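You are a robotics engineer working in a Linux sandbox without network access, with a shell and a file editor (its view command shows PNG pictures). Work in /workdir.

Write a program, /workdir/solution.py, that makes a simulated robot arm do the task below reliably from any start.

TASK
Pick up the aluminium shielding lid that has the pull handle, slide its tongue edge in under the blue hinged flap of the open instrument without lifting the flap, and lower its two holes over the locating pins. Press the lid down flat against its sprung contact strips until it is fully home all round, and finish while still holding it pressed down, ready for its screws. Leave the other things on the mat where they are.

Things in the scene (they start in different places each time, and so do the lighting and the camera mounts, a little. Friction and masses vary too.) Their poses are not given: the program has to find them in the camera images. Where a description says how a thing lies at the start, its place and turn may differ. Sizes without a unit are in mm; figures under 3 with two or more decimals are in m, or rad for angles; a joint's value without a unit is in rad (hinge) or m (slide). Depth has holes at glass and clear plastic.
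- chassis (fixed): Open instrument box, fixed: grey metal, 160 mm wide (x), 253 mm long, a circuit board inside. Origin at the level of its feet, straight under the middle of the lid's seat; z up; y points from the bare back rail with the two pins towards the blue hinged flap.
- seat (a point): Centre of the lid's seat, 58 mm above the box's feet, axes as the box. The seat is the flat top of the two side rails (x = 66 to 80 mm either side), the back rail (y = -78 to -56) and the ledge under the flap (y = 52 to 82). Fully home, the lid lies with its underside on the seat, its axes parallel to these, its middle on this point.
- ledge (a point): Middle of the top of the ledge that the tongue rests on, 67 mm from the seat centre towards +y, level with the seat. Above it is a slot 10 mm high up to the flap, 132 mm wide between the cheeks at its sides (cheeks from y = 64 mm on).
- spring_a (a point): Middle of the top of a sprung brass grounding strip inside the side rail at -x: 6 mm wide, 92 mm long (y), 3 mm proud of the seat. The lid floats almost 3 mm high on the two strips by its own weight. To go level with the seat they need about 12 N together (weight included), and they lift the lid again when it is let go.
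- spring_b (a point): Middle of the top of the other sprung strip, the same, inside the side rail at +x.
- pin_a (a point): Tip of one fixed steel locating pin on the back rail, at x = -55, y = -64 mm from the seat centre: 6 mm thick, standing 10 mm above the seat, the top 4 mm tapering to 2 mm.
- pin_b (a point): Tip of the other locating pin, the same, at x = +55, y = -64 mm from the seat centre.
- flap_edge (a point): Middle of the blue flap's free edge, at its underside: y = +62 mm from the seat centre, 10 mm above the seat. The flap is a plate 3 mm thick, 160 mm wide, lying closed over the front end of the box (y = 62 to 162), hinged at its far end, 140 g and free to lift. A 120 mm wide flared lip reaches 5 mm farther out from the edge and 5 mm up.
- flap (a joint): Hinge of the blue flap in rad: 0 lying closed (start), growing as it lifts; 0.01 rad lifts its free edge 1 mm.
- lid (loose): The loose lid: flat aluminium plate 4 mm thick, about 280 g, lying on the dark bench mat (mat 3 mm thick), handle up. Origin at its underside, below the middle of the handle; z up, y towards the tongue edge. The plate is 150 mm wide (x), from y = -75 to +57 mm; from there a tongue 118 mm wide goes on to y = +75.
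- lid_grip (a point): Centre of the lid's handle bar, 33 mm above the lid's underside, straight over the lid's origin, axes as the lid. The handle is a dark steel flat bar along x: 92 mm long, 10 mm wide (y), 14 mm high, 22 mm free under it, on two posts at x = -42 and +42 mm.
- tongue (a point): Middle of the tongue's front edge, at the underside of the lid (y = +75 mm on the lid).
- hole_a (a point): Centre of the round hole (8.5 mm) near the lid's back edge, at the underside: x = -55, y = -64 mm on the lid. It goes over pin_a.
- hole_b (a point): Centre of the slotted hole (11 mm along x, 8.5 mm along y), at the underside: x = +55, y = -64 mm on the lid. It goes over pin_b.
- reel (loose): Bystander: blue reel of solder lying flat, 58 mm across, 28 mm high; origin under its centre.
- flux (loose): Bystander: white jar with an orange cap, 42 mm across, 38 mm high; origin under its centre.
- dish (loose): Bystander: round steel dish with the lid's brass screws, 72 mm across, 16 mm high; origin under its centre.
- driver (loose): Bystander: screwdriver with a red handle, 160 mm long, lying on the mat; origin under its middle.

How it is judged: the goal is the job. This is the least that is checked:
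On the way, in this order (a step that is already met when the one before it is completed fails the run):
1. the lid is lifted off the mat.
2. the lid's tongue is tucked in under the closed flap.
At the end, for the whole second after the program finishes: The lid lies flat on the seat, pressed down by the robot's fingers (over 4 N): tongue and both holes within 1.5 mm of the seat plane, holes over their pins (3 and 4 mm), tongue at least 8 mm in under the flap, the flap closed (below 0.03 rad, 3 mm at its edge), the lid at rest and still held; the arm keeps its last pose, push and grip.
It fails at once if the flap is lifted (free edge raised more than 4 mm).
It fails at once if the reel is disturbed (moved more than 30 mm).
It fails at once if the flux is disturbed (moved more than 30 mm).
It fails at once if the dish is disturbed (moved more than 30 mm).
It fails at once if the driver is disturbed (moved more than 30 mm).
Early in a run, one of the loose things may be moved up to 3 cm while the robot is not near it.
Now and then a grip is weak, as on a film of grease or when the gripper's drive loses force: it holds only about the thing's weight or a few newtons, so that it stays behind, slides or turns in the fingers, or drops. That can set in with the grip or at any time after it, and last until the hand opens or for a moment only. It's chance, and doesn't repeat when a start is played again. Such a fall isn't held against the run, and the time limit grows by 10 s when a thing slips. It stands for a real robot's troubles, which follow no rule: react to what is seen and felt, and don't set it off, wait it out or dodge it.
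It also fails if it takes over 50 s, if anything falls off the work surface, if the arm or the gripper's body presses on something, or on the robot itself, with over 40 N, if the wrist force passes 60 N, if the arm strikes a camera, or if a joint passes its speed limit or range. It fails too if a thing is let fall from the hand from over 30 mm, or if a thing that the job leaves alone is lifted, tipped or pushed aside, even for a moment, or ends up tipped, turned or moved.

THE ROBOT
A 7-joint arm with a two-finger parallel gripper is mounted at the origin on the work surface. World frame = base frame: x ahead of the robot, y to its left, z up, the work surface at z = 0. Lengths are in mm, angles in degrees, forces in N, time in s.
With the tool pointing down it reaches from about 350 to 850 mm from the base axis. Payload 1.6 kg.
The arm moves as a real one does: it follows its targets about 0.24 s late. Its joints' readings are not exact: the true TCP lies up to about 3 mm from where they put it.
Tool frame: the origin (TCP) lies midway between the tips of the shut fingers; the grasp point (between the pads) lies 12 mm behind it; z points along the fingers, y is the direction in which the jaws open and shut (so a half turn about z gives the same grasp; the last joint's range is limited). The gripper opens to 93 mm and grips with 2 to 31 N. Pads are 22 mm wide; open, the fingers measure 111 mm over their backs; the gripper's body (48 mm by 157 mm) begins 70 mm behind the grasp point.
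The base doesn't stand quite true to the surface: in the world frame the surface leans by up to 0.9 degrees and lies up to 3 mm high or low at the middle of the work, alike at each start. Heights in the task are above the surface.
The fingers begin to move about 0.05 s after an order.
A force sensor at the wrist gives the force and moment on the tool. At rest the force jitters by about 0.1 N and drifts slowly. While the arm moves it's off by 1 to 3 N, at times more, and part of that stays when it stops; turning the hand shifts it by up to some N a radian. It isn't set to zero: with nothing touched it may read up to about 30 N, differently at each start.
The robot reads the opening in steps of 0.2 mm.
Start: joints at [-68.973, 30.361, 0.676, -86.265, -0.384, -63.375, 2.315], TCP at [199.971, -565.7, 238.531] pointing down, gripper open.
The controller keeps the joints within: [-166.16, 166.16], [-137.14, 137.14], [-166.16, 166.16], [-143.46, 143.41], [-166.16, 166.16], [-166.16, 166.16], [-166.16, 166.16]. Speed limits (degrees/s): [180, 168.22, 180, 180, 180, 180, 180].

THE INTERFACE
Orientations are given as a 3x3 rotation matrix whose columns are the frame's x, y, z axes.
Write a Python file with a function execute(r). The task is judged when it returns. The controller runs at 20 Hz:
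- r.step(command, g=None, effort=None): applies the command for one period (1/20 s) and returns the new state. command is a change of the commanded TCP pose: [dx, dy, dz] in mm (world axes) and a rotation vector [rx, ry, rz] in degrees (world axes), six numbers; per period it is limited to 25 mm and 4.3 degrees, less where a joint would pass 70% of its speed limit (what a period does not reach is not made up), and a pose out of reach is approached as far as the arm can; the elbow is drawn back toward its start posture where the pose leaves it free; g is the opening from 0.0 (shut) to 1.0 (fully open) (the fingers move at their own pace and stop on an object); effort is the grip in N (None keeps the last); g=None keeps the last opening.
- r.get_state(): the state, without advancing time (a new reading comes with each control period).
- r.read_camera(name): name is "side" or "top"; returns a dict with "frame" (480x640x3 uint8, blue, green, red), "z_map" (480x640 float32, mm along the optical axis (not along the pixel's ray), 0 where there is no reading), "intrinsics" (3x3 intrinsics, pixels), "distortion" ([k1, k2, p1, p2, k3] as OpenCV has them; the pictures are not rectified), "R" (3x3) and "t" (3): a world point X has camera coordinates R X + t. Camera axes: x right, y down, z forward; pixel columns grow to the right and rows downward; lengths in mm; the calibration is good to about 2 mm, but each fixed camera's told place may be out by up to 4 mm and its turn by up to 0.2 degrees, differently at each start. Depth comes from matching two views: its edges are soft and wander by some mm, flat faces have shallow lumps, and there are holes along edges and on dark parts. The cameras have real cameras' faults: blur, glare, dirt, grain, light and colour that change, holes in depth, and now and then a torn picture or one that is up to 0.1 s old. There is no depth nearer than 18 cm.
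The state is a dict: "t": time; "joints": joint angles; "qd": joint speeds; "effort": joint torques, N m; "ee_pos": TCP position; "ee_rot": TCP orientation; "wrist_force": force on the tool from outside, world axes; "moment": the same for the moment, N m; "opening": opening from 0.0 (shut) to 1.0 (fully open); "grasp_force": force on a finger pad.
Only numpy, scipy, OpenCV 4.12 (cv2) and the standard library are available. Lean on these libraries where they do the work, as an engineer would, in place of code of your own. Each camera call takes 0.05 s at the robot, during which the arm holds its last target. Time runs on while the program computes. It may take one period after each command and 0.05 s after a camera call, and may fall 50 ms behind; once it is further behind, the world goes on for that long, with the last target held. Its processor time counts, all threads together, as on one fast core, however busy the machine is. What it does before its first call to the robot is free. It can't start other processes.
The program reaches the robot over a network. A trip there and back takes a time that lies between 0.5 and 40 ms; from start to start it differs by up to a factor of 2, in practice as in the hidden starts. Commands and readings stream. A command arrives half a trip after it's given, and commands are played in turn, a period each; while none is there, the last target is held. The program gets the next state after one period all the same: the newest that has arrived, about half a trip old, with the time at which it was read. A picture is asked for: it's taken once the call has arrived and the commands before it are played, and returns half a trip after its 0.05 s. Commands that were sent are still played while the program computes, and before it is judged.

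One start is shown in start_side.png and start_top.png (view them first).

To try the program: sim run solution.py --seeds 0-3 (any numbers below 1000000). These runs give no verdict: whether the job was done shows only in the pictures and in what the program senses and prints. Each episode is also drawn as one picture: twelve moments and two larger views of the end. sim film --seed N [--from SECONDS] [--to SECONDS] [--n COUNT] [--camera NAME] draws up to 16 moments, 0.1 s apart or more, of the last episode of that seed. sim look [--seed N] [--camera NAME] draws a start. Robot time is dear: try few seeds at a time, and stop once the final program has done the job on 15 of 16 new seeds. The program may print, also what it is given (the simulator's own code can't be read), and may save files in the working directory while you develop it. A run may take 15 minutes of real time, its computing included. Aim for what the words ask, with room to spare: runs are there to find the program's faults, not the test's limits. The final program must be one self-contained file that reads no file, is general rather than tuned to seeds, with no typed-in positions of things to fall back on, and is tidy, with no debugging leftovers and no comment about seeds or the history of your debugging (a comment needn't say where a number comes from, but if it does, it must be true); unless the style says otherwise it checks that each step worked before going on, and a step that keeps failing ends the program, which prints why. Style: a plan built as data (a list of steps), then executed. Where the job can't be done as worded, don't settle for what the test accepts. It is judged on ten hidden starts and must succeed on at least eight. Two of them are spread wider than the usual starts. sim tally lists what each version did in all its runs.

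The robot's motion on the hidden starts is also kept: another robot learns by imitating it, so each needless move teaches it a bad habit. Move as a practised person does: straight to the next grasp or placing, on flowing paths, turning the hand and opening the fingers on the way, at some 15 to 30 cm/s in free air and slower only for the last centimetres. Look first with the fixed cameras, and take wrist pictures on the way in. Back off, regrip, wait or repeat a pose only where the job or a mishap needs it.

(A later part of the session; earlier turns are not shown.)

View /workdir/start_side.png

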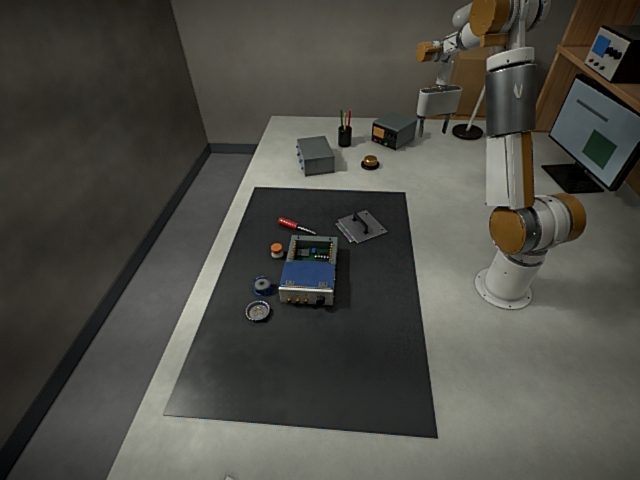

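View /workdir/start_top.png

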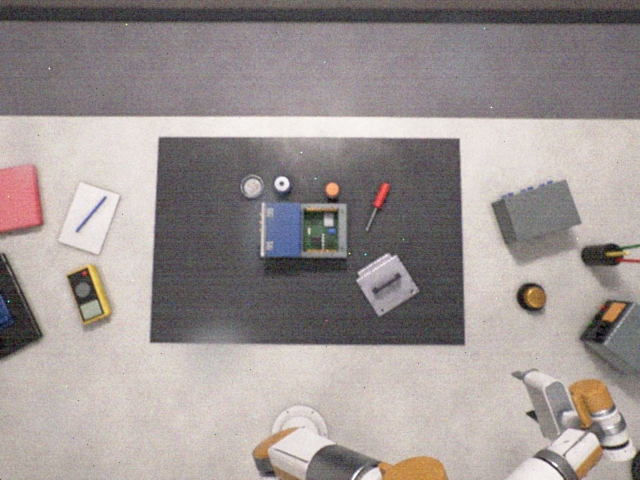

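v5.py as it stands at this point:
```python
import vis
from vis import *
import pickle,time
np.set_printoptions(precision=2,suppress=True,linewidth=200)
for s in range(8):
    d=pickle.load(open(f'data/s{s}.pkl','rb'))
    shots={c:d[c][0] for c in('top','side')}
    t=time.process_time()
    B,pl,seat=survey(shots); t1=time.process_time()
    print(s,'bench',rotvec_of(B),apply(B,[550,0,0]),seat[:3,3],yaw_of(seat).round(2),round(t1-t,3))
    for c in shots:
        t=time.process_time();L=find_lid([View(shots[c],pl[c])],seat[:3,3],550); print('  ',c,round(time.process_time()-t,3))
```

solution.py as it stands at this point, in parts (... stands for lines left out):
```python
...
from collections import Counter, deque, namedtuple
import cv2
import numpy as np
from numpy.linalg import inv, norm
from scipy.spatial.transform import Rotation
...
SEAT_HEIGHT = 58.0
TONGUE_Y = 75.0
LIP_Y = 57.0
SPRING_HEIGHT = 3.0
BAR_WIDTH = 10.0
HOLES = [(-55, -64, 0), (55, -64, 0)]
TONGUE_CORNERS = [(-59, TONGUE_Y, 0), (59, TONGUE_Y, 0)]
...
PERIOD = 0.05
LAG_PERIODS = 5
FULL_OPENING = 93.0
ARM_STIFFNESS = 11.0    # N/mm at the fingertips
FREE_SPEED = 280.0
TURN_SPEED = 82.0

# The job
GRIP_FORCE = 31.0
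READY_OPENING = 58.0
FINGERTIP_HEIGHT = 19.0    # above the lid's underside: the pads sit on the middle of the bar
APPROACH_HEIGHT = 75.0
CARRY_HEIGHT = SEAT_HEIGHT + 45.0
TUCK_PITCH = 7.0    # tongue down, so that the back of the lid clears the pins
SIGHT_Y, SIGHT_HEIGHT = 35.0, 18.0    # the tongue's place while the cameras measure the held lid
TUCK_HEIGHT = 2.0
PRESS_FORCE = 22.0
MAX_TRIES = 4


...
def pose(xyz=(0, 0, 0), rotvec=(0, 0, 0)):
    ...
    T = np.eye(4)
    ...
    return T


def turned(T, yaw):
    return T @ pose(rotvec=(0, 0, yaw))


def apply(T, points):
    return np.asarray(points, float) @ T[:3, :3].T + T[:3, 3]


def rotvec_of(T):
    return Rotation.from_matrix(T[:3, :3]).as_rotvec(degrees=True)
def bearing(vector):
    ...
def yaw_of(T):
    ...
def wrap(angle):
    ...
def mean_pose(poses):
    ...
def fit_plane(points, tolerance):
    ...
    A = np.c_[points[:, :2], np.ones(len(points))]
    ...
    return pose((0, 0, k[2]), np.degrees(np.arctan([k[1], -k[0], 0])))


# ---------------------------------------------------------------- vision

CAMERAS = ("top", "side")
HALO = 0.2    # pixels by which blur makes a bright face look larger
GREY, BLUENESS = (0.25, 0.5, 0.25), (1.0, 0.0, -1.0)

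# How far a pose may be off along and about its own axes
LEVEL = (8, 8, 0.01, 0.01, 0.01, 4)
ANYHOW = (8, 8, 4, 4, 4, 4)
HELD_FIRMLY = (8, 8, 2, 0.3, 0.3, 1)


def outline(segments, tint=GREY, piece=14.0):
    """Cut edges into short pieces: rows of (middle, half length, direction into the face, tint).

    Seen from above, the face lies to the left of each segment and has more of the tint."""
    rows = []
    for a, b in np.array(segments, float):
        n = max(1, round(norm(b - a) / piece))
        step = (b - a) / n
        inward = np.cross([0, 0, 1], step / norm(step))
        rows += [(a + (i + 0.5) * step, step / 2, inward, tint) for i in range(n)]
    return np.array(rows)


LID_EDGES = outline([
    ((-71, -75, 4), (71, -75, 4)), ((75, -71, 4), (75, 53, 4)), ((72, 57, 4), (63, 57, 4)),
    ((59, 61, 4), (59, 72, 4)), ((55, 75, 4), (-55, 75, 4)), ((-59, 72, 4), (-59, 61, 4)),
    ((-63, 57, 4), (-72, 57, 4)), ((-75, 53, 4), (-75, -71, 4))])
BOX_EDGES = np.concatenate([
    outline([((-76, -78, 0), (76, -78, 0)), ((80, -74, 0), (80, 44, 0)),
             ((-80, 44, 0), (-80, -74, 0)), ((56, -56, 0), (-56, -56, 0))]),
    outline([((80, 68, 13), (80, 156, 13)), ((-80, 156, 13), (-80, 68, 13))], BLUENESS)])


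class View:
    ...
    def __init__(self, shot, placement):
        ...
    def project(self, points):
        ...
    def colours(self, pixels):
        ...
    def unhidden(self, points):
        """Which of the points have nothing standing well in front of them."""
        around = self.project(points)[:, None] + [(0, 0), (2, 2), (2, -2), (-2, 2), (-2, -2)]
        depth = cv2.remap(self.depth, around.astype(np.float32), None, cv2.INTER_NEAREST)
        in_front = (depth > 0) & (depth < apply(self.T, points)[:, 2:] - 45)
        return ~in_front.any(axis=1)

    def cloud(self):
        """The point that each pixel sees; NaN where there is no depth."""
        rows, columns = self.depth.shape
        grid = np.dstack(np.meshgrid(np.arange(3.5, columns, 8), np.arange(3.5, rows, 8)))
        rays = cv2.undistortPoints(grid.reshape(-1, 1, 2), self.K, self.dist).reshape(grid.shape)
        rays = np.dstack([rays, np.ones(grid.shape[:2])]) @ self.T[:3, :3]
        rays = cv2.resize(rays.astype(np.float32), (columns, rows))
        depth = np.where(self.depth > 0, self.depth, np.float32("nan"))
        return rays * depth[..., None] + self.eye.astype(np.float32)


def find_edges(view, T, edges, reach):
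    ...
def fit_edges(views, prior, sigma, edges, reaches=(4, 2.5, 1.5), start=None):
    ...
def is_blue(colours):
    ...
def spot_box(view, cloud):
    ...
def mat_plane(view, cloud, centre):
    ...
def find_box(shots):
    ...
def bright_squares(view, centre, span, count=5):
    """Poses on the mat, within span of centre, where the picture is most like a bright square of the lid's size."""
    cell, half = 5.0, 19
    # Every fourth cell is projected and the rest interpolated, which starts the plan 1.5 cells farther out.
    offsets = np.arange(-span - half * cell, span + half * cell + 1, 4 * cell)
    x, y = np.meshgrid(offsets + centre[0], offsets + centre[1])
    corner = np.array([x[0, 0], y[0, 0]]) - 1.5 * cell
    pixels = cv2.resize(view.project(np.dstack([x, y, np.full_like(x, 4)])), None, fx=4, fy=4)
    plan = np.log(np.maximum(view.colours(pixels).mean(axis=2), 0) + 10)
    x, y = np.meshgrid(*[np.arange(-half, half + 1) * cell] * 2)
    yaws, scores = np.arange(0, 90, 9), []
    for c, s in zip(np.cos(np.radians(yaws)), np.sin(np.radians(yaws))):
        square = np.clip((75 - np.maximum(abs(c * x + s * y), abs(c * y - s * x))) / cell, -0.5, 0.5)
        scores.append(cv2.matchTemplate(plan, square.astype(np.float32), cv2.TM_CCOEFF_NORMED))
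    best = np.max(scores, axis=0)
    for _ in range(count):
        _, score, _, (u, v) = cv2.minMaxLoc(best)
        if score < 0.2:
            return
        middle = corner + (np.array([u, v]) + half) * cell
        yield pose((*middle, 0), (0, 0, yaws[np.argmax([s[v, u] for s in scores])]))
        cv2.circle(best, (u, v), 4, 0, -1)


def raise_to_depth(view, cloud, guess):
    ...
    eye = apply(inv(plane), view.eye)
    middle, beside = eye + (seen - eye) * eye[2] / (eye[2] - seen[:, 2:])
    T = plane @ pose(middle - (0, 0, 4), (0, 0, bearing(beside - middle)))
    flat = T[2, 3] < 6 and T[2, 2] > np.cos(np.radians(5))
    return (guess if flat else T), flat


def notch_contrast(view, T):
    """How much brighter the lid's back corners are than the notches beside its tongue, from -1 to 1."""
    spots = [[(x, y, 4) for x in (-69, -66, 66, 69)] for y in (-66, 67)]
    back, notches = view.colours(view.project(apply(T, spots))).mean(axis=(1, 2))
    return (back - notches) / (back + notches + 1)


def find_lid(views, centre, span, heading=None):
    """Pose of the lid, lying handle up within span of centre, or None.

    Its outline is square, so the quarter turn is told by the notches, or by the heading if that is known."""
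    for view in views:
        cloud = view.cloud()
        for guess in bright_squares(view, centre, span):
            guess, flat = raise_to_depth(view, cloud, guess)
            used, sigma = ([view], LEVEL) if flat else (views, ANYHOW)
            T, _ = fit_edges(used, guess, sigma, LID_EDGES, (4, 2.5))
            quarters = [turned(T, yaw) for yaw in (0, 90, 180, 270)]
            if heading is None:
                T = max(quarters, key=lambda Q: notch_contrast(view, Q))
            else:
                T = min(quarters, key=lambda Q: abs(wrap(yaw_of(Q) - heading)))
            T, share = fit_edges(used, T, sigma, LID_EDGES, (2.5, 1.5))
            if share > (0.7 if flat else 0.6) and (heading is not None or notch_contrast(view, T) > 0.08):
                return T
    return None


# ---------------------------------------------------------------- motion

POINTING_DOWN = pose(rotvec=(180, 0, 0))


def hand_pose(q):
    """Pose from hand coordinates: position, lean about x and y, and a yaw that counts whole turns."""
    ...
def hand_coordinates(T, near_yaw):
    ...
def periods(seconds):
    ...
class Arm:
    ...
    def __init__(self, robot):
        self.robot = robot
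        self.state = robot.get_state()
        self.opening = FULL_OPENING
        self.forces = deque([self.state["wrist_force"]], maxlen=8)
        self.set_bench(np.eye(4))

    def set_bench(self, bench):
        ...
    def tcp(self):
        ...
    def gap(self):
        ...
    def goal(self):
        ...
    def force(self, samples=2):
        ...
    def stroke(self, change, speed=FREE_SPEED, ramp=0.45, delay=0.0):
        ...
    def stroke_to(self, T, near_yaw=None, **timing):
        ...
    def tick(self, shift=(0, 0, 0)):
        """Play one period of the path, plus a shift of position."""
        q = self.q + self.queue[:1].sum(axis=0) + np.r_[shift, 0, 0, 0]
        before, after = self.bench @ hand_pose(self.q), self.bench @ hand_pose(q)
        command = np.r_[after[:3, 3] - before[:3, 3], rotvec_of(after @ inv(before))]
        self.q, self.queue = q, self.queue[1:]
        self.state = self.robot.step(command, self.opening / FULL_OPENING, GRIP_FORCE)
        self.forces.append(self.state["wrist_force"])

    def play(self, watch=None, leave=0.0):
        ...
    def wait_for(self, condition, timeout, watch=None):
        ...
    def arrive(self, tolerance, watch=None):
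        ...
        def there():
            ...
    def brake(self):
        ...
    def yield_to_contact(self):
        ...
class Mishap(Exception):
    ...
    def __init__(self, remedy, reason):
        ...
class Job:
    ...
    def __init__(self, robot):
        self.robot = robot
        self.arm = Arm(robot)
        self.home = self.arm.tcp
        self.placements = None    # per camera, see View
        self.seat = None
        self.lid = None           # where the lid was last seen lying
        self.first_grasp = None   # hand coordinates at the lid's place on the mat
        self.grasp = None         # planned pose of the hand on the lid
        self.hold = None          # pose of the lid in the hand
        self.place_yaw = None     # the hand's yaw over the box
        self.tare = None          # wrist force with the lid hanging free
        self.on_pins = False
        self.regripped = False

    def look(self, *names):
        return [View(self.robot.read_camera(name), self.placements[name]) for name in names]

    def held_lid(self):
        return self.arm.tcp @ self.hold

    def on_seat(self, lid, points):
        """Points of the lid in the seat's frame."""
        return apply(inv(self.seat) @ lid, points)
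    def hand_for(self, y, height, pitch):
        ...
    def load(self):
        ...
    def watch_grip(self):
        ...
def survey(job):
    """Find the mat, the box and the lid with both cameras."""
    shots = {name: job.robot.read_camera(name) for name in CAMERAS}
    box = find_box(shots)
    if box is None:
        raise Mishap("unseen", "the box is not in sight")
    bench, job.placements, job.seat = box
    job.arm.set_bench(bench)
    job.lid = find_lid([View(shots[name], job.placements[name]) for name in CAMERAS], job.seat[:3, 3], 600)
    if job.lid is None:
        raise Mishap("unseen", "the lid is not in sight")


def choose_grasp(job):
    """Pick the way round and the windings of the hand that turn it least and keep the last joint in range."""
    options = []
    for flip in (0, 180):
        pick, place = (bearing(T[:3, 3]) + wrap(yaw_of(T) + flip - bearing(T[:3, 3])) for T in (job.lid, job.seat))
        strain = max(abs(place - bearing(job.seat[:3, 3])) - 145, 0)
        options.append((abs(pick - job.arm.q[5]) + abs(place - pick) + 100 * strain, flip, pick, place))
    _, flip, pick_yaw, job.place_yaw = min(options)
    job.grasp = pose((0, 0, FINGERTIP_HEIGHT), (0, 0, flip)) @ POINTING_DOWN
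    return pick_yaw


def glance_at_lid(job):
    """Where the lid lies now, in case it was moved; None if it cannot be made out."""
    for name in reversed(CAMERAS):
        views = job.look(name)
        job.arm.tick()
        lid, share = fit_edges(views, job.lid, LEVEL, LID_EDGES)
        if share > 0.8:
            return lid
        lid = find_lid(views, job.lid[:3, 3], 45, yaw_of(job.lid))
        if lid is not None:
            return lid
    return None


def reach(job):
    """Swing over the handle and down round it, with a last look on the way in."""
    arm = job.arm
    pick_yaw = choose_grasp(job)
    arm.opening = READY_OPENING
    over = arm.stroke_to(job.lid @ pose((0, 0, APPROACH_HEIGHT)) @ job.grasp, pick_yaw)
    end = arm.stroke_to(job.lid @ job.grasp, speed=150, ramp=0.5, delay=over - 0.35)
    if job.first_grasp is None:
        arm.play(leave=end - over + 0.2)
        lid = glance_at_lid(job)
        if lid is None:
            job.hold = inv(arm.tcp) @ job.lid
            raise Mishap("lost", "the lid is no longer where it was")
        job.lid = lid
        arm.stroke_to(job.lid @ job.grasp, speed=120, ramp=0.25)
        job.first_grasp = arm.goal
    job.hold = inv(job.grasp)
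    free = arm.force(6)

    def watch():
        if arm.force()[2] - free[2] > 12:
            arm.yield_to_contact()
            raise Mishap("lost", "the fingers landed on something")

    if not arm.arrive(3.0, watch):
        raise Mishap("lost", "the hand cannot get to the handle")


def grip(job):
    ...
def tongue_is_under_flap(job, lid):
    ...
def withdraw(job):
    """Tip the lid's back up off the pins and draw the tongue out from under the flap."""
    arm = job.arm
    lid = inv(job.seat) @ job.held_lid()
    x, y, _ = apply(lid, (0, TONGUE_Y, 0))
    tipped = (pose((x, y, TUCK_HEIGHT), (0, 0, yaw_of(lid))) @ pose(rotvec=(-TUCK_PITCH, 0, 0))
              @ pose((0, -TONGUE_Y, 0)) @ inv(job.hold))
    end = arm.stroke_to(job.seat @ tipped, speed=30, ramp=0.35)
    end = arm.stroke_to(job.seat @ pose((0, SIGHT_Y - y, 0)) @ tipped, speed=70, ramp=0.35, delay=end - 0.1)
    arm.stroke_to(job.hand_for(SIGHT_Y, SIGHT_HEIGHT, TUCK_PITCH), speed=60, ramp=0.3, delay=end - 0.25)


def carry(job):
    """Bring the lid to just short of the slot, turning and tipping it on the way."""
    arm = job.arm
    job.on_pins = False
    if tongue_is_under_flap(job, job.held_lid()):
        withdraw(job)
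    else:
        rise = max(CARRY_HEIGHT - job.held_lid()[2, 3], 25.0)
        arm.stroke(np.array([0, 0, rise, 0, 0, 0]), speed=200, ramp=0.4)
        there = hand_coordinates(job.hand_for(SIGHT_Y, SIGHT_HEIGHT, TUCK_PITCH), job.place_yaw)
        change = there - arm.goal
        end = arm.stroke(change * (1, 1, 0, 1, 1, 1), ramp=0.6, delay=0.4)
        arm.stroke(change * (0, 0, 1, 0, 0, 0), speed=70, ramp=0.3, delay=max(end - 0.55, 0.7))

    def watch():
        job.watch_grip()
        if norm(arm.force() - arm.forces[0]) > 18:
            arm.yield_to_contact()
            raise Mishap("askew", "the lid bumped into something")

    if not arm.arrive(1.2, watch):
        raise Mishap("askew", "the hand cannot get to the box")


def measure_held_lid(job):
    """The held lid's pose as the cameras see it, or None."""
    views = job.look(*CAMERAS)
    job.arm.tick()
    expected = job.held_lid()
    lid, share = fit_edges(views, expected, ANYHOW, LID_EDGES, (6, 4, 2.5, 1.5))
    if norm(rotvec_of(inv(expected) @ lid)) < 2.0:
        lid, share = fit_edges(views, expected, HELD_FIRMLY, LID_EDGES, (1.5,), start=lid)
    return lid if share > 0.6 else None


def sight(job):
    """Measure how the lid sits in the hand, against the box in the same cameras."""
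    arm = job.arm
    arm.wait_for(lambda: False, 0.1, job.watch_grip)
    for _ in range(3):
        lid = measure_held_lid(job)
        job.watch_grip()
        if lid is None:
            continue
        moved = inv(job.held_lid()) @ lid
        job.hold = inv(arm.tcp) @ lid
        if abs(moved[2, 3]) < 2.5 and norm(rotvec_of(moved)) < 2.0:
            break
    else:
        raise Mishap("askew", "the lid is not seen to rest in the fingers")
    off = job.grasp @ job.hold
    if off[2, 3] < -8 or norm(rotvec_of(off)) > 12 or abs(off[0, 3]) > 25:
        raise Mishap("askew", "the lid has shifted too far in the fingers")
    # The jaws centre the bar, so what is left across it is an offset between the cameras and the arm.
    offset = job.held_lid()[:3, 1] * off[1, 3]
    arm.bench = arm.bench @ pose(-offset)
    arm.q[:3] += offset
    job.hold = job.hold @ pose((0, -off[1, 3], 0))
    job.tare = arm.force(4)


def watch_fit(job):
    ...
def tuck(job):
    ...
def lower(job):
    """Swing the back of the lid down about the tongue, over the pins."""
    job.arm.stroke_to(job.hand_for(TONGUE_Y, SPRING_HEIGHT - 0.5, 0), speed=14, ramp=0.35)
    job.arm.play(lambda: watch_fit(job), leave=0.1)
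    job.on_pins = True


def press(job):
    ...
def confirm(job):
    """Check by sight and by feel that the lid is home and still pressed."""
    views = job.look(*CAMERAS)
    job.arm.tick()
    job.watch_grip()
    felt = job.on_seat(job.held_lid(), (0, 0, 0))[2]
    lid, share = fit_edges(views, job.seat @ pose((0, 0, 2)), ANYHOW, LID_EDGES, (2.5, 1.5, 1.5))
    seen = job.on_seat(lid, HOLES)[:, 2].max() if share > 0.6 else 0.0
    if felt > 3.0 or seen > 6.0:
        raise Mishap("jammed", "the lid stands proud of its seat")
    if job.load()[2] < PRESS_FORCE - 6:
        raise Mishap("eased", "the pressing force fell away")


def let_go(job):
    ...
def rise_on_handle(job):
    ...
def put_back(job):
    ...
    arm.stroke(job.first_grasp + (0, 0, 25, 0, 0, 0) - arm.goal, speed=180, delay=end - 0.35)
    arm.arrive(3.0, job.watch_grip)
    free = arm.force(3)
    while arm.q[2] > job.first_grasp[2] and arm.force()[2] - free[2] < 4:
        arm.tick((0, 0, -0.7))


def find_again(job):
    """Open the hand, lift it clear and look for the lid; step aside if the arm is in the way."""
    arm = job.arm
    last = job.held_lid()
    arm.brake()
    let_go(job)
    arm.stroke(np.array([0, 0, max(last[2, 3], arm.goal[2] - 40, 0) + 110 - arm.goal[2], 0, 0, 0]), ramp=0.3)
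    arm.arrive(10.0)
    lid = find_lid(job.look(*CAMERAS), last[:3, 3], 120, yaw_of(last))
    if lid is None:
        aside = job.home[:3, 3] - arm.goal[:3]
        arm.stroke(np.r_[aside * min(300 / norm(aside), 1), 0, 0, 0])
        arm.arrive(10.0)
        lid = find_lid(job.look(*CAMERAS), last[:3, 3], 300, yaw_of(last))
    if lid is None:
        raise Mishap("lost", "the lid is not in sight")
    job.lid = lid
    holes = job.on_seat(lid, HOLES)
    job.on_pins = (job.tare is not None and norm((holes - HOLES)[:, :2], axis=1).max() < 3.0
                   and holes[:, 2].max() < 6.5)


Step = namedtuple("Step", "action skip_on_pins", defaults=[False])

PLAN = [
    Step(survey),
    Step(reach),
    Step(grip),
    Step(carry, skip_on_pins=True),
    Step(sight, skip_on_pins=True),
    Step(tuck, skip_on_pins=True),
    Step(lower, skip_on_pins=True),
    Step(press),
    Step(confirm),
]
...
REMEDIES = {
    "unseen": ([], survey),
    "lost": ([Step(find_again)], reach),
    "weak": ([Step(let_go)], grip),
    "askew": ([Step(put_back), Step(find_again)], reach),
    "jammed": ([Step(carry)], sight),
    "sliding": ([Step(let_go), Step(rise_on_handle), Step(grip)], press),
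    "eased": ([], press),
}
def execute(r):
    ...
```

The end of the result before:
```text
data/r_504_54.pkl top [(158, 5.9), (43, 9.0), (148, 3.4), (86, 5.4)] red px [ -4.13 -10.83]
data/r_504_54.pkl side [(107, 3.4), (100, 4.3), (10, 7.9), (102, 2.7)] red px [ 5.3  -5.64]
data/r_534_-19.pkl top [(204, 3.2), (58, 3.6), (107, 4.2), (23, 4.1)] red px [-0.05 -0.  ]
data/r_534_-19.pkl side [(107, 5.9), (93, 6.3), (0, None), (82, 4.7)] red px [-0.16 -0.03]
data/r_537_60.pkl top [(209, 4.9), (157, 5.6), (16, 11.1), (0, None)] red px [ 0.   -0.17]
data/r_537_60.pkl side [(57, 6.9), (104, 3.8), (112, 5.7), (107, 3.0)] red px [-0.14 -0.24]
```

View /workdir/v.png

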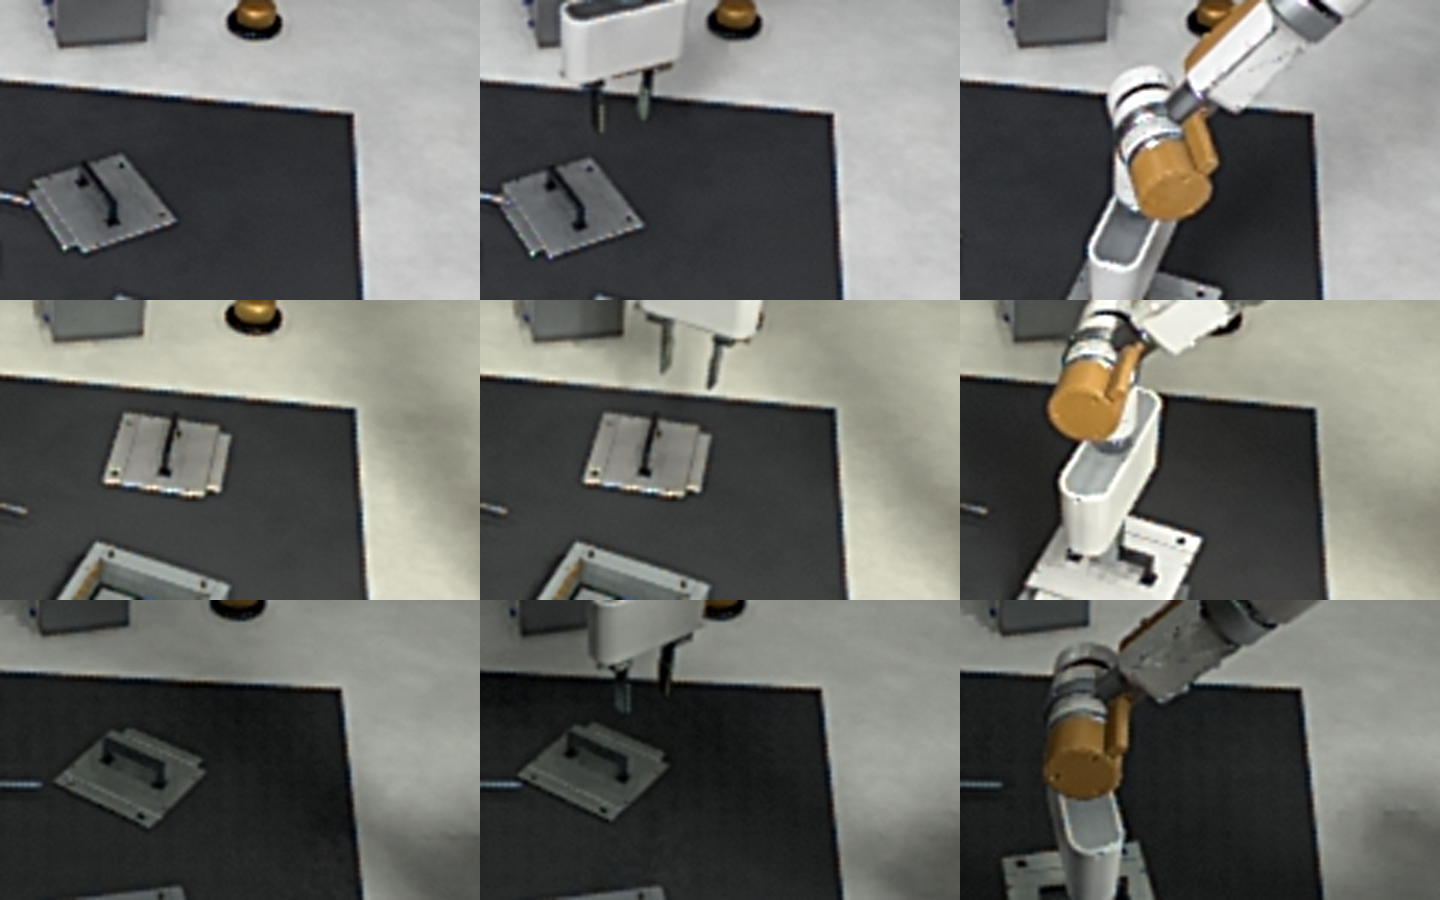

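```bash
cd /workdir; cat > a5.py <<'E'
import sys,pickle
from solution import *
d=pickle.load(open('data/r_504_54.pkl','rb'))
print([(p[0],p[1],p[2]) for p in d['pics']])
a=np.hstack([cv2.resize(p[3]['frame'][190:270,255:375],None,fx=5,fy=5,interpolation=cv2.INTER_CUBIC) for p in [q for q in d['pics'] if q[1]=='side'][:3]])
b=np.hstack([cv2.resize(p[3]['frame'][150:270,320:440],None,fx=5,fy=5,interpolation=cv2.INTER_CUBIC) for p in [q for q in d['pics'] if q[1]=='top'][:3]])
cv2.imwrite('v.png',np.vstack([a,b]))
E
python3 a5.py; sim film --seed 2 --from 0.5 --to 5.3 --n 16 --camera top
```

View /workdir/v.png

```text
[('survey', 'top', 0), ('survey', 'side', 0), ('reach', 'side', 2.4167), ('sight', 'top', 6.3333), ('sight', 'side', 6.3333), ('sight', 'top', 6.5167), ('sight', 'side', 6.5167), ('confirm', 'top', 10.3917), ('confirm', 'side', 10.3917)]
picture: /workdir/pics/part_0_2.png
```

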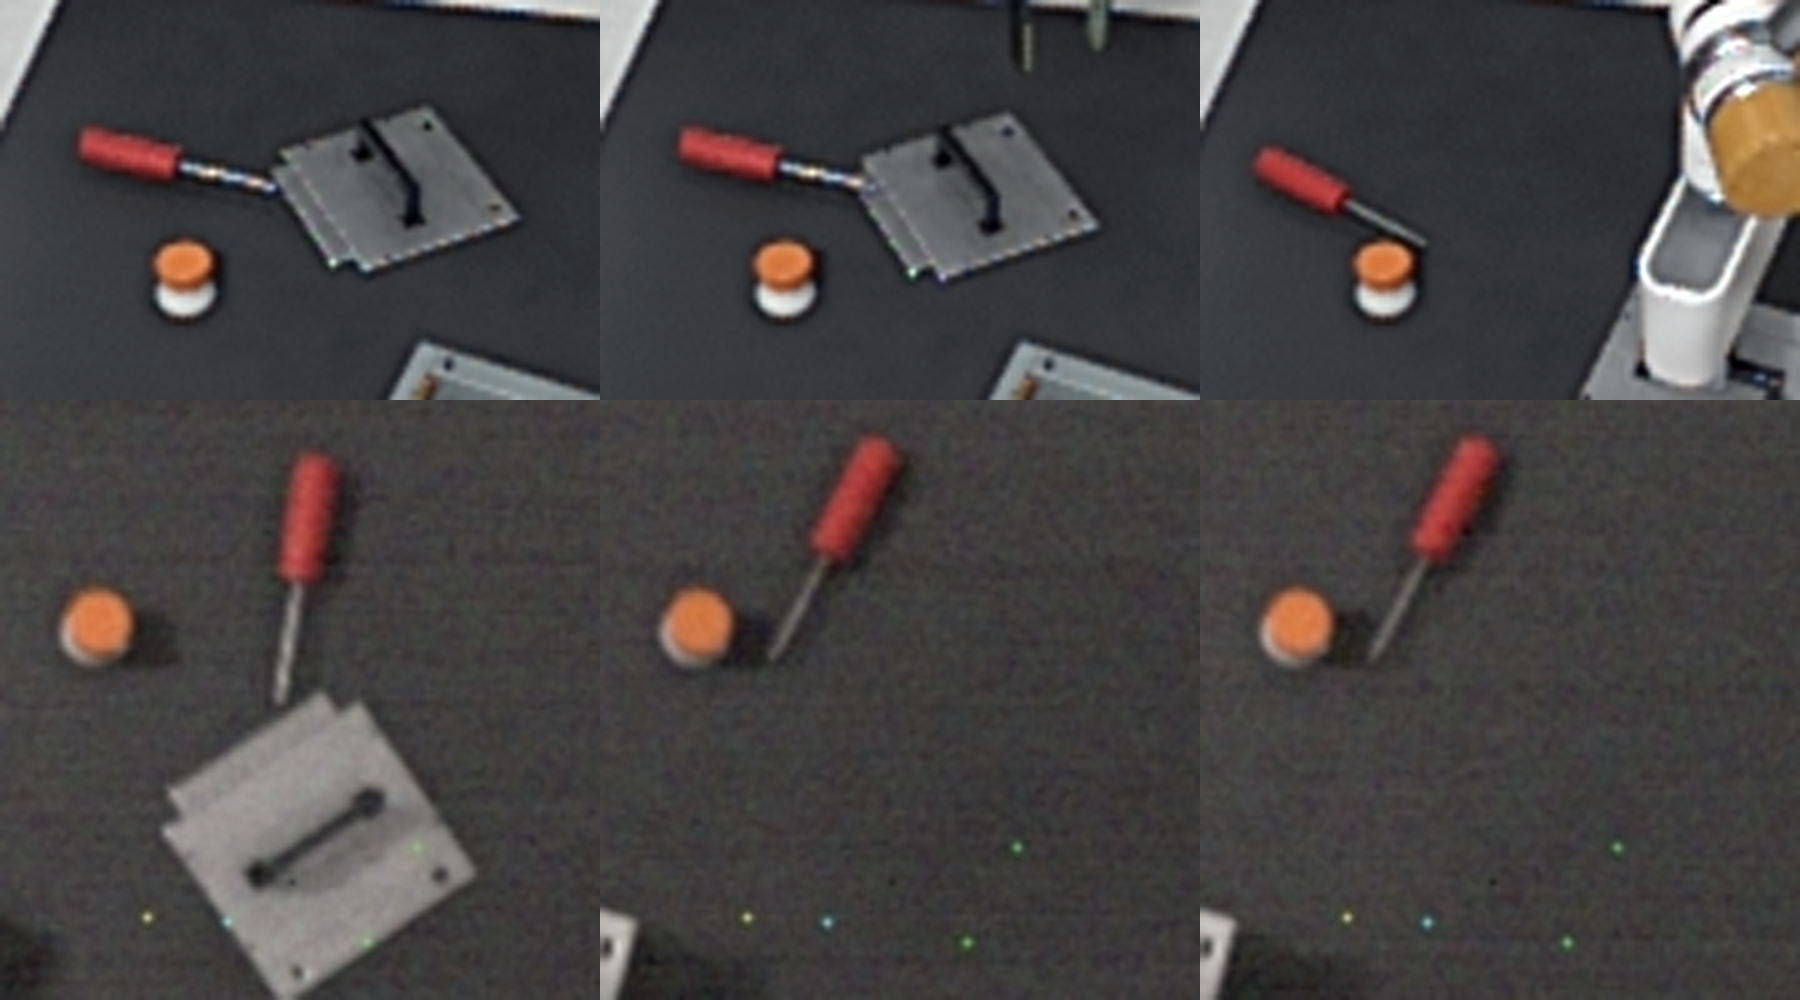

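```bash
cd /workdir; python3 - <<'E'
s=open('solution.py').read()
def rep(a,b):
    global s
    assert s.count(a)==1,(s.count(a),a)
    s=s.replace(a,b)
def between(a,b,new):
    global s
    i=s.index(a);j=s.index(b,i);s=s[:i]+new+s[j:]
rep('''    def cloud(self):''','''    def plan(self, centre, span, cell, height):
        """The picture redrawn on a level plane around centre, and the (x, y) of its first cell."""
        offsets = np.arange(-span, span + 1, 4 * cell)
        x, y = np.meshgrid(offsets + centre[0], offsets + centre[1])
        # Every fourth cell is projected and the rest interpolated, which starts the plan 1.5 cells farther out.
        pixels = cv2.resize(self.project(np.dstack([x, y, np.full_like(x, height)])), None, fx=4, fy=4)
        return np.maximum(self.colours(pixels), 0), np.array([x[0, 0], y[0, 0]]) - 1.5 * cell

    def brightness(self, T, points):
        """Mean brightness of those of a body's points that are in sight."""
        points = apply(T, points)
        values = self.colours(self.project(points)[None])[0].mean(axis=1)
        return np.average(values, weights=self.unhidden(points) + 1e-3)

    def cloud(self):''')
between('    # Every fourth cell is projected and the rest interpolated, which starts the plan 1.5 cells farther out.\n    offsets','    x, y = np.meshgrid(*[np.arange(-half','''    plan, corner = view.plan(centre, span + half * cell, cell, 4)
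    plan = np.log(plan.mean(axis=2) + 10)
''')
rep('''BOX_EDGES = np''','''LID_AND_BAR_EDGES = np.concatenate([
    LID_EDGES, outline([((-42, -5, 40), (42, -5, 40)), ((42, 5, 40), (-42, 5, 40))], DARKNESS)])
BOX_EDGES = np''')
rep("GREY, BLUENESS = (0.25, 0.5, 0.25), (1.0, 0.0, -1.0)","GREY, DARKNESS, BLUENESS = (0.25, 0.5, 0.25), (-0.25, -0.5, -0.25), (1.0, 0.0, -1.0)")
rep("ANYHOW = (8, 8, 4, 4, 4, 4)\n","ON_DEPTH = (8, 8, 0.7, 0.6, 0.6, 4)\nHELD_LOOSELY = (8, 8, 4, 4, 4, 4)\n")
rep("expected, ANYHOW,","expected, HELD_LOOSELY,")
between('def notch_contrast','# ---------------------------------------------------------------- motion','''def contrast(view, T, bright, dark):
    """How much brighter one set of the lid's points is than another, from -1 to 1."""
    a, b = view.brightness(T, bright), view.brightness(T, dark)
    return (a - b) / (a + b + 1)


def notch_contrast(view, T):
    return contrast(view, T, *[[(x, y, 4) for x in (-69, -66, 66, 69)] for y in (-66, 67)])


def bar_contrast(view, T):
    along = np.linspace(-42, 42, 9)
    return contrast(view, T, [(x, y, 4) for x in along for y in (-45, 45)], [(x, 0, 37) for x in along])


def find_lid(views, centre, span, heading=None):
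    """Pose of the lid, lying handle up within span of centre, or None.

    Its outline is square, so the quarter turn is told by the notches, or by the heading if that is known."""
    for view in views:
        cloud = view.cloud()
        for guess in bright_squares(view, centre, span):
            guess, flat = raise_to_depth(view, cloud, guess)
            quarters = [turned(guess, yaw) for yaw in (0, 90, 180, 270)]
            if heading is None:
                T, _ = fit_edges([view], guess, LEVEL, LID_EDGES, (4, 2.5))
                guess = max((turned(T, yaw) for yaw in (0, 90, 180, 270)), key=lambda Q: notch_contrast(view, Q))
            else:
                guess = min(quarters, key=lambda Q: abs(wrap(yaw_of(Q) - heading)))
            if flat:
                T, share = fit_edges([view], guess, LEVEL, LID_EDGES)
            else:
                T, share = fit_edges(views, guess, ON_DEPTH, LID_AND_BAR_EDGES)
            if share > (0.7 if flat else 0.4) and bar_contrast(view, T) > 0.08:
                return T
    return None


def find_driver(view, centre):
    """Points along the screwdriver, from its red handle to its tip, if it lies near centre; else None."""
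    cell, height = 2.5, 12.0
    plan, corner = view.plan(centre, 280, cell, height)
    blue, green, red = cv2.split(cv2.blur(plan, (3, 3)))
    _, labels, stats, _ = cv2.connectedComponentsWithStats((red + blue - 2 * green > 0.35 * red + 4).astype(np.uint8)
                                                           * (red > 1.3 * blue))
    for label in 1 + np.flatnonzero(stats[1:, cv2.CC_STAT_AREA] > 100):
        points = corner + cell * np.argwhere(labels == label)[:, ::-1]
        middle = points.mean(axis=0)
        _, spread, (axis, _) = np.linalg.svd(points - middle, full_matrices=False)
        length, width = spread * np.sqrt(12 / len(points))
        if 60 < length < 110 and width < 40:
            ends = [pose((*middle, height), (0, 0, bearing(axis) + yaw)) for yaw in (0, 180)]
            shaft, beside = ([(x, y, 0) for x in range(52, 84, 4) for y in ys] for ys in ((-1, 1), (-14, 14)))
            T = max(ends, key=lambda end: abs(contrast(view, end, shaft, beside)))
            return apply(T, [(x, 0, 0) for x in range(-40, 121, 10)])
    return None


def back_height(views, seat):
    """Height above the seat of the top of the lid's back half, from the depth maps."""
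    points = np.vstack([apply(inv(seat), view.cloud()[np.isfinite(view.depth)][::2]) for view in views])
    x, y, z = points.T
    z = z[(abs(abs(x) - 45) < 21) & (y > -66) & (y < -25) & (z > -10) & (z < 25)]
    return np.percentile(z, 40) if len(z) > 40 else np.nan


''')
between('def back_height','# ---------------------------------------------------------------- motion','''def back_height(views, seat):
    """Height above the seat of the top of the lid's back corners, from the depth maps; NaN if they are hidden."""
    points = []
    for view in views:
        u, v = np.maximum(view.project(apply(seat, [(0, -45, 4)]))[0].astype(int) - 35, 0)
        points.append(apply(inv(seat), view.cloud()[v:v + 70, u:u + 70].reshape(-1, 3)))
    x, y, z = np.vstack(points).T
    z = z[(abs(x) > 24) & (abs(x) < 66) & (y > -66) & (y < -25) & (z > -10) & (z < 25)]
    return np.percentile(z, 40) if len(z) > 80 else np.nan


''')
rep('''            quarters = [turned(guess, yaw) for yaw in (0, 90, 180, 270)]
''','')
rep("guess = max((turned(T, yaw) for yaw in (0, 90, 180, 270)), key","guess = max(quarter_turns(T), key")
rep("min(quarters, key","min(quarter_turns(guess), key")
rep('''def apply(T''','''def quarter_turns(T):
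    return [turned(T, yaw) for yaw in (0, 90, 180, 270)]


def apply(T''')
rep('''    _, labels, stats, _ = cv2.connectedComponentsWithStats((red + blue - 2 * green > 0.35 * red + 4).astype(np.uint8)
                                                           * (red > 1.3 * blue))''','''    is_red = (red + blue - 2 * green > 0.35 * red + 4) & (red > 1.3 * blue)
    _, labels, stats, _ = cv2.connectedComponentsWithStats(is_red.astype(np.uint8))''')
# job
rep('''        self.first_grasp = None ''','''        self.driver = None        # points along the screwdriver, if it lies near the lid
        self.first_grasp = None ''')
rep('''    def held_lid(self):''','''    def note_lid(self, lid, view):
        self.lid = lid
        driver = find_driver(view, lid[:3, 3])
        if driver is not None:
            self.driver = driver

    def held_lid(self):''')
between('    job.lid = find_lid([View(shots','def choose_grasp','''    views = [View(shots[name], job.placements[name]) for name in CAMERAS]
    lid = find_lid(views, job.seat[:3, 3], 600)
    if lid is None:
        raise Mishap("unseen", "the lid is not in sight")
    job.note_lid(lid, views[0])


''')
between('def glance_at_lid','def reach','''def glance_at_lid(job):
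    """See where the lid lies now, in case it was moved, while the arm goes on."""
    for name in ("side", "top"):
        views = job.look(name)
        job.arm.tick()
        lid, share = fit_edges(views, job.lid, LEVEL, LID_EDGES)
        if share < 0.8:
            job.arm.tick()
            lid = find_lid(views, job.lid[:3, 3], 45, yaw_of(job.lid))
        if lid is not None:
            job.note_lid(lid, views[0])
            return
    raise Mishap("lost", "the lid is no longer where it was")


''')
between('''        lid = glance_at_lid(job)''','''        arm.stroke_to(job.lid @ job.grasp, speed=120''','''        glance_at_lid(job)
''')
rep('''        job.first_grasp = arm.goal
    job.hold = inv(job.grasp)
''','''        job.first_grasp = arm.goal
''')
rep('''    job.grasp = pose((0, 0, FINGERTIP_HEIGHT), (0, 0, flip)) @ POINTING_DOWN
''','''    job.grasp = pose((0, 0, FINGERTIP_HEIGHT), (0, 0, flip)) @ POINTING_DOWN
    job.hold = inv(job.grasp)
''')
rep('''def carry(job):''','''def way_out(job):
    """The shortest slide along the mat that takes the lid out from under the screwdriver's raised shaft."""
    lid = job.held_lid()
    if job.driver is None or lid[2, 3] > 10:
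        return np.zeros(3)
    slides = []
    for side in quarter_turns(lid):
        x, y, _ = apply(inv(side), job.driver).T
        in_line = abs(y) < 75 + SHAFT_CLEARANCE
        slides.append(-side[:3, 0] * np.max(75 + SHAFT_CLEARANCE - x[in_line], initial=0))
    return min(slides, key=norm) * (1, 1, 0)


def carry(job):''')
rep("TUCK_PITCH = 7.0","SHAFT_CLEARANCE = 14.0\nTUCK_PITCH = 7.0")
between('        rise = max(CARRY','''
    def watch():
        job.watch_grip()
        if norm(arm.force() - arm.forces[0])''','''        slide, start = way_out(job), 0.0
        if norm(slide) > 1:
            start = arm.stroke(np.r_[slide[:2], 1.5, 0, 0, 0], speed=100, ramp=0.25) - 0.1
        rise = max(CARRY_HEIGHT - job.held_lid()[2, 3], 25.0)
        arm.stroke(np.array([0, 0, rise, 0, 0, 0]), speed=200, ramp=0.4, delay=start)
        change = hand_coordinates(job.hand_for(SIGHT_Y, SIGHT_HEIGHT, TUCK_PITCH), job.place_yaw) - arm.goal
        end = arm.stroke(change * (1, 1, 0, 1, 1, 1), ramp=0.6, delay=start + 0.4)
        arm.stroke(change * (0, 0, 1, 0, 0, 0), speed=70, ramp=0.3, delay=max(end - 0.55, start + 0.7))
''')
rep('''    x, y, _ = apply(lid, (0, TONGUE_Y, 0))
    tipped = (pose((x, y, TUCK_HEIGHT), (0, 0, yaw_of(lid)))''','''    x, y, z = apply(lid, (0, TONGUE_Y, 0))
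    z += np.clip(TUCK_HEIGHT - z, 0.5, TUCK_HEIGHT)
    tipped = (pose((x, y, z), (0, 0, yaw_of(lid)))''')
rep("    arm.wait_for(lambda: False, 0.1, job.watch_grip)\n","    arm.wait_for(lambda: arm.speed < 4, 0.4, job.watch_grip)\n")
rep('''        self.opening = FULL_OPENING
''','''        self.speed = 0.0
        self.opening = FULL_OPENING
''')
rep('''        self.state = self.robot.step(command, self.opening / FULL_OPENING, GRIP_FORCE)
''','''        last, self.state = self.state, self.robot.step(command, self.opening / FULL_OPENING, GRIP_FORCE)
        if self.state["t"] > last["t"]:
            self.speed = norm(self.state["ee_pos"] - last["ee_pos"]) / (self.state["t"] - last["t"])
''')
rep("SPRING_HEIGHT - 0.5, 0), speed=14","SPRING_HEIGHT / 2, 0), speed=15")
between('    lid, share = fit_edges(views, job.seat @ pose((0, 0, 2))','        raise Mishap("jammed", "the lid stands','''    if felt > 3.0 or back_height(views, job.seat) > 8.5:
''')
between('def find_again','    holes = job.on_seat(lid, HOLES)','''def find_again(job):
    """Open the hand, lift it clear and look for the lid; step aside unless it lies plainly on the mat."""
    arm = job.arm
    last = job.lid if arm.opening > 0 else job.held_lid()
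    arm.brake()
    let_go(job)
    over_box = norm(last[:2, 3] - job.seat[:2, 3]) < 200
    top = max(arm.goal[2], 110 + SEAT_HEIGHT * over_box)
    end = arm.stroke(np.array([0, 0, top - arm.goal[2], 0, 0, 0]), ramp=0.3)
    lid = None
    if not over_box:
        arm.arrive(10.0)
        views = job.look(*CAMERAS)
        lid, end = find_lid(views, last[:3, 3], 120, yaw_of(last)), 0.0
    if lid is None or lid[2, 3] > 1:
        aside = job.home[:3, 3] - arm.goal[:3]
        arm.stroke(np.r_[aside * min(280 / norm(aside), 1), 0, 0, 0], delay=end - 0.25)
        arm.arrive(15.0)
        views = job.look(*CAMERAS)
        lid = find_lid(views, last[:3, 3], 200, yaw_of(last))
        if lid is None:
            lid = find_lid(views, job.seat[:3, 3], 600)
    if lid is None:
        raise Mishap("lost", "the lid is not in sight")
    job.note_lid(lid, views[0])
''')
open('solution.py','w').write(s)
E
cat > a6.py <<'E'
import pickle,time,glob
import solution
from solution import *
np.set_printoptions(precision=1,suppress=True,linewidth=200)
for s in range(8):
    d=pickle.load(open(f'data/s{s}.pkl','rb'));shots={c:d[c][0] for c in CAMERAS}
    B,pl,seat=find_box(shots)
    for c in CAMERAS:
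        v=View(shots[c],pl[c]);L=find_lid([v],seat[:3,3],600);t=time.process_time();D=find_driver(v,L[:3,3]);t=time.process_time()-t
        print(s,c,L[:2,3],round(yaw_of(L)),round(bar_contrast(v,L),2),None if D is None else (D[0,:2],D[-1,:2],abs(apply(inv(L),D)[:,:2]).max(1).min().round()-75),round(t,3))
for f in glob.glob('data/r_*'):
    d=pickle.load(open(f,'rb'))
    V=[View(p[3],d['pl'][p[1]]) for p in d['pics'][-2:]];t=time.process_time()
    print(f,back_height(V,d['seat']),time.process_time()-t)
E
python3 a6.py
```

```text
0 top [ 521.6 -358.3] 86 0.43 None 0.007
0 side [ 522.3 -358.6] 86 0.78 None 0.005
1 top [ 550.4 -287.9] 150 0.38 (array([ 827.3, -231.5]), array([ 667.5, -239. ]), np.float64(26.0)) 0.008
1 side [ 549.2 -286.8] 150 0.59 None 0.005
2 top [ 612.5 -252.9] -55 0.5 (array([ 858.2, -256.5]), array([ 700.7, -228.1]), np.float64(12.0)) 0.005
2 side [ 613.6 -251.1] -55 0.78 None 0.005
3 top [ 506.3 -242.4] -38 0.41 None 0.004
3 side [ 505.4 -242.6] -38 0.9 None 0.005
4 top [ 551.1 -218. ] 19 0.41 (array([ 835.7, -308.7]), array([ 688.1, -246.9]), np.float64(45.0)) 0.006
4 side [ 554.7 -216.8] 19 0.91 None 0.005
5 top [ 440.1 -396.2] -98 0.39 None 0.004
5 side [ 442.1 -399. ] -98 0.68 None 0.006
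6 top [ 521.  -316.6] 125 0.42 None 0.004
6 side [ 519.7 -313.9] 125 0.78 None 0.004
7 top [ 492.1 -338.6] -161 0.52 (array([ 781.2, -293.3]), array([ 626.2, -253.6]), np.float64(80.0)) 0.007
7 side [ 492.7 -339.8] -160 0.62 None 0.006
data/r_537_60.pkl 4.351519042403936 0.07000842099999893
data/r_534_-19.pkl 3.3947357902486948 0.017367951999998965
data/r_504_54.pkl 3.349508294034422 0.01502848800000045
```

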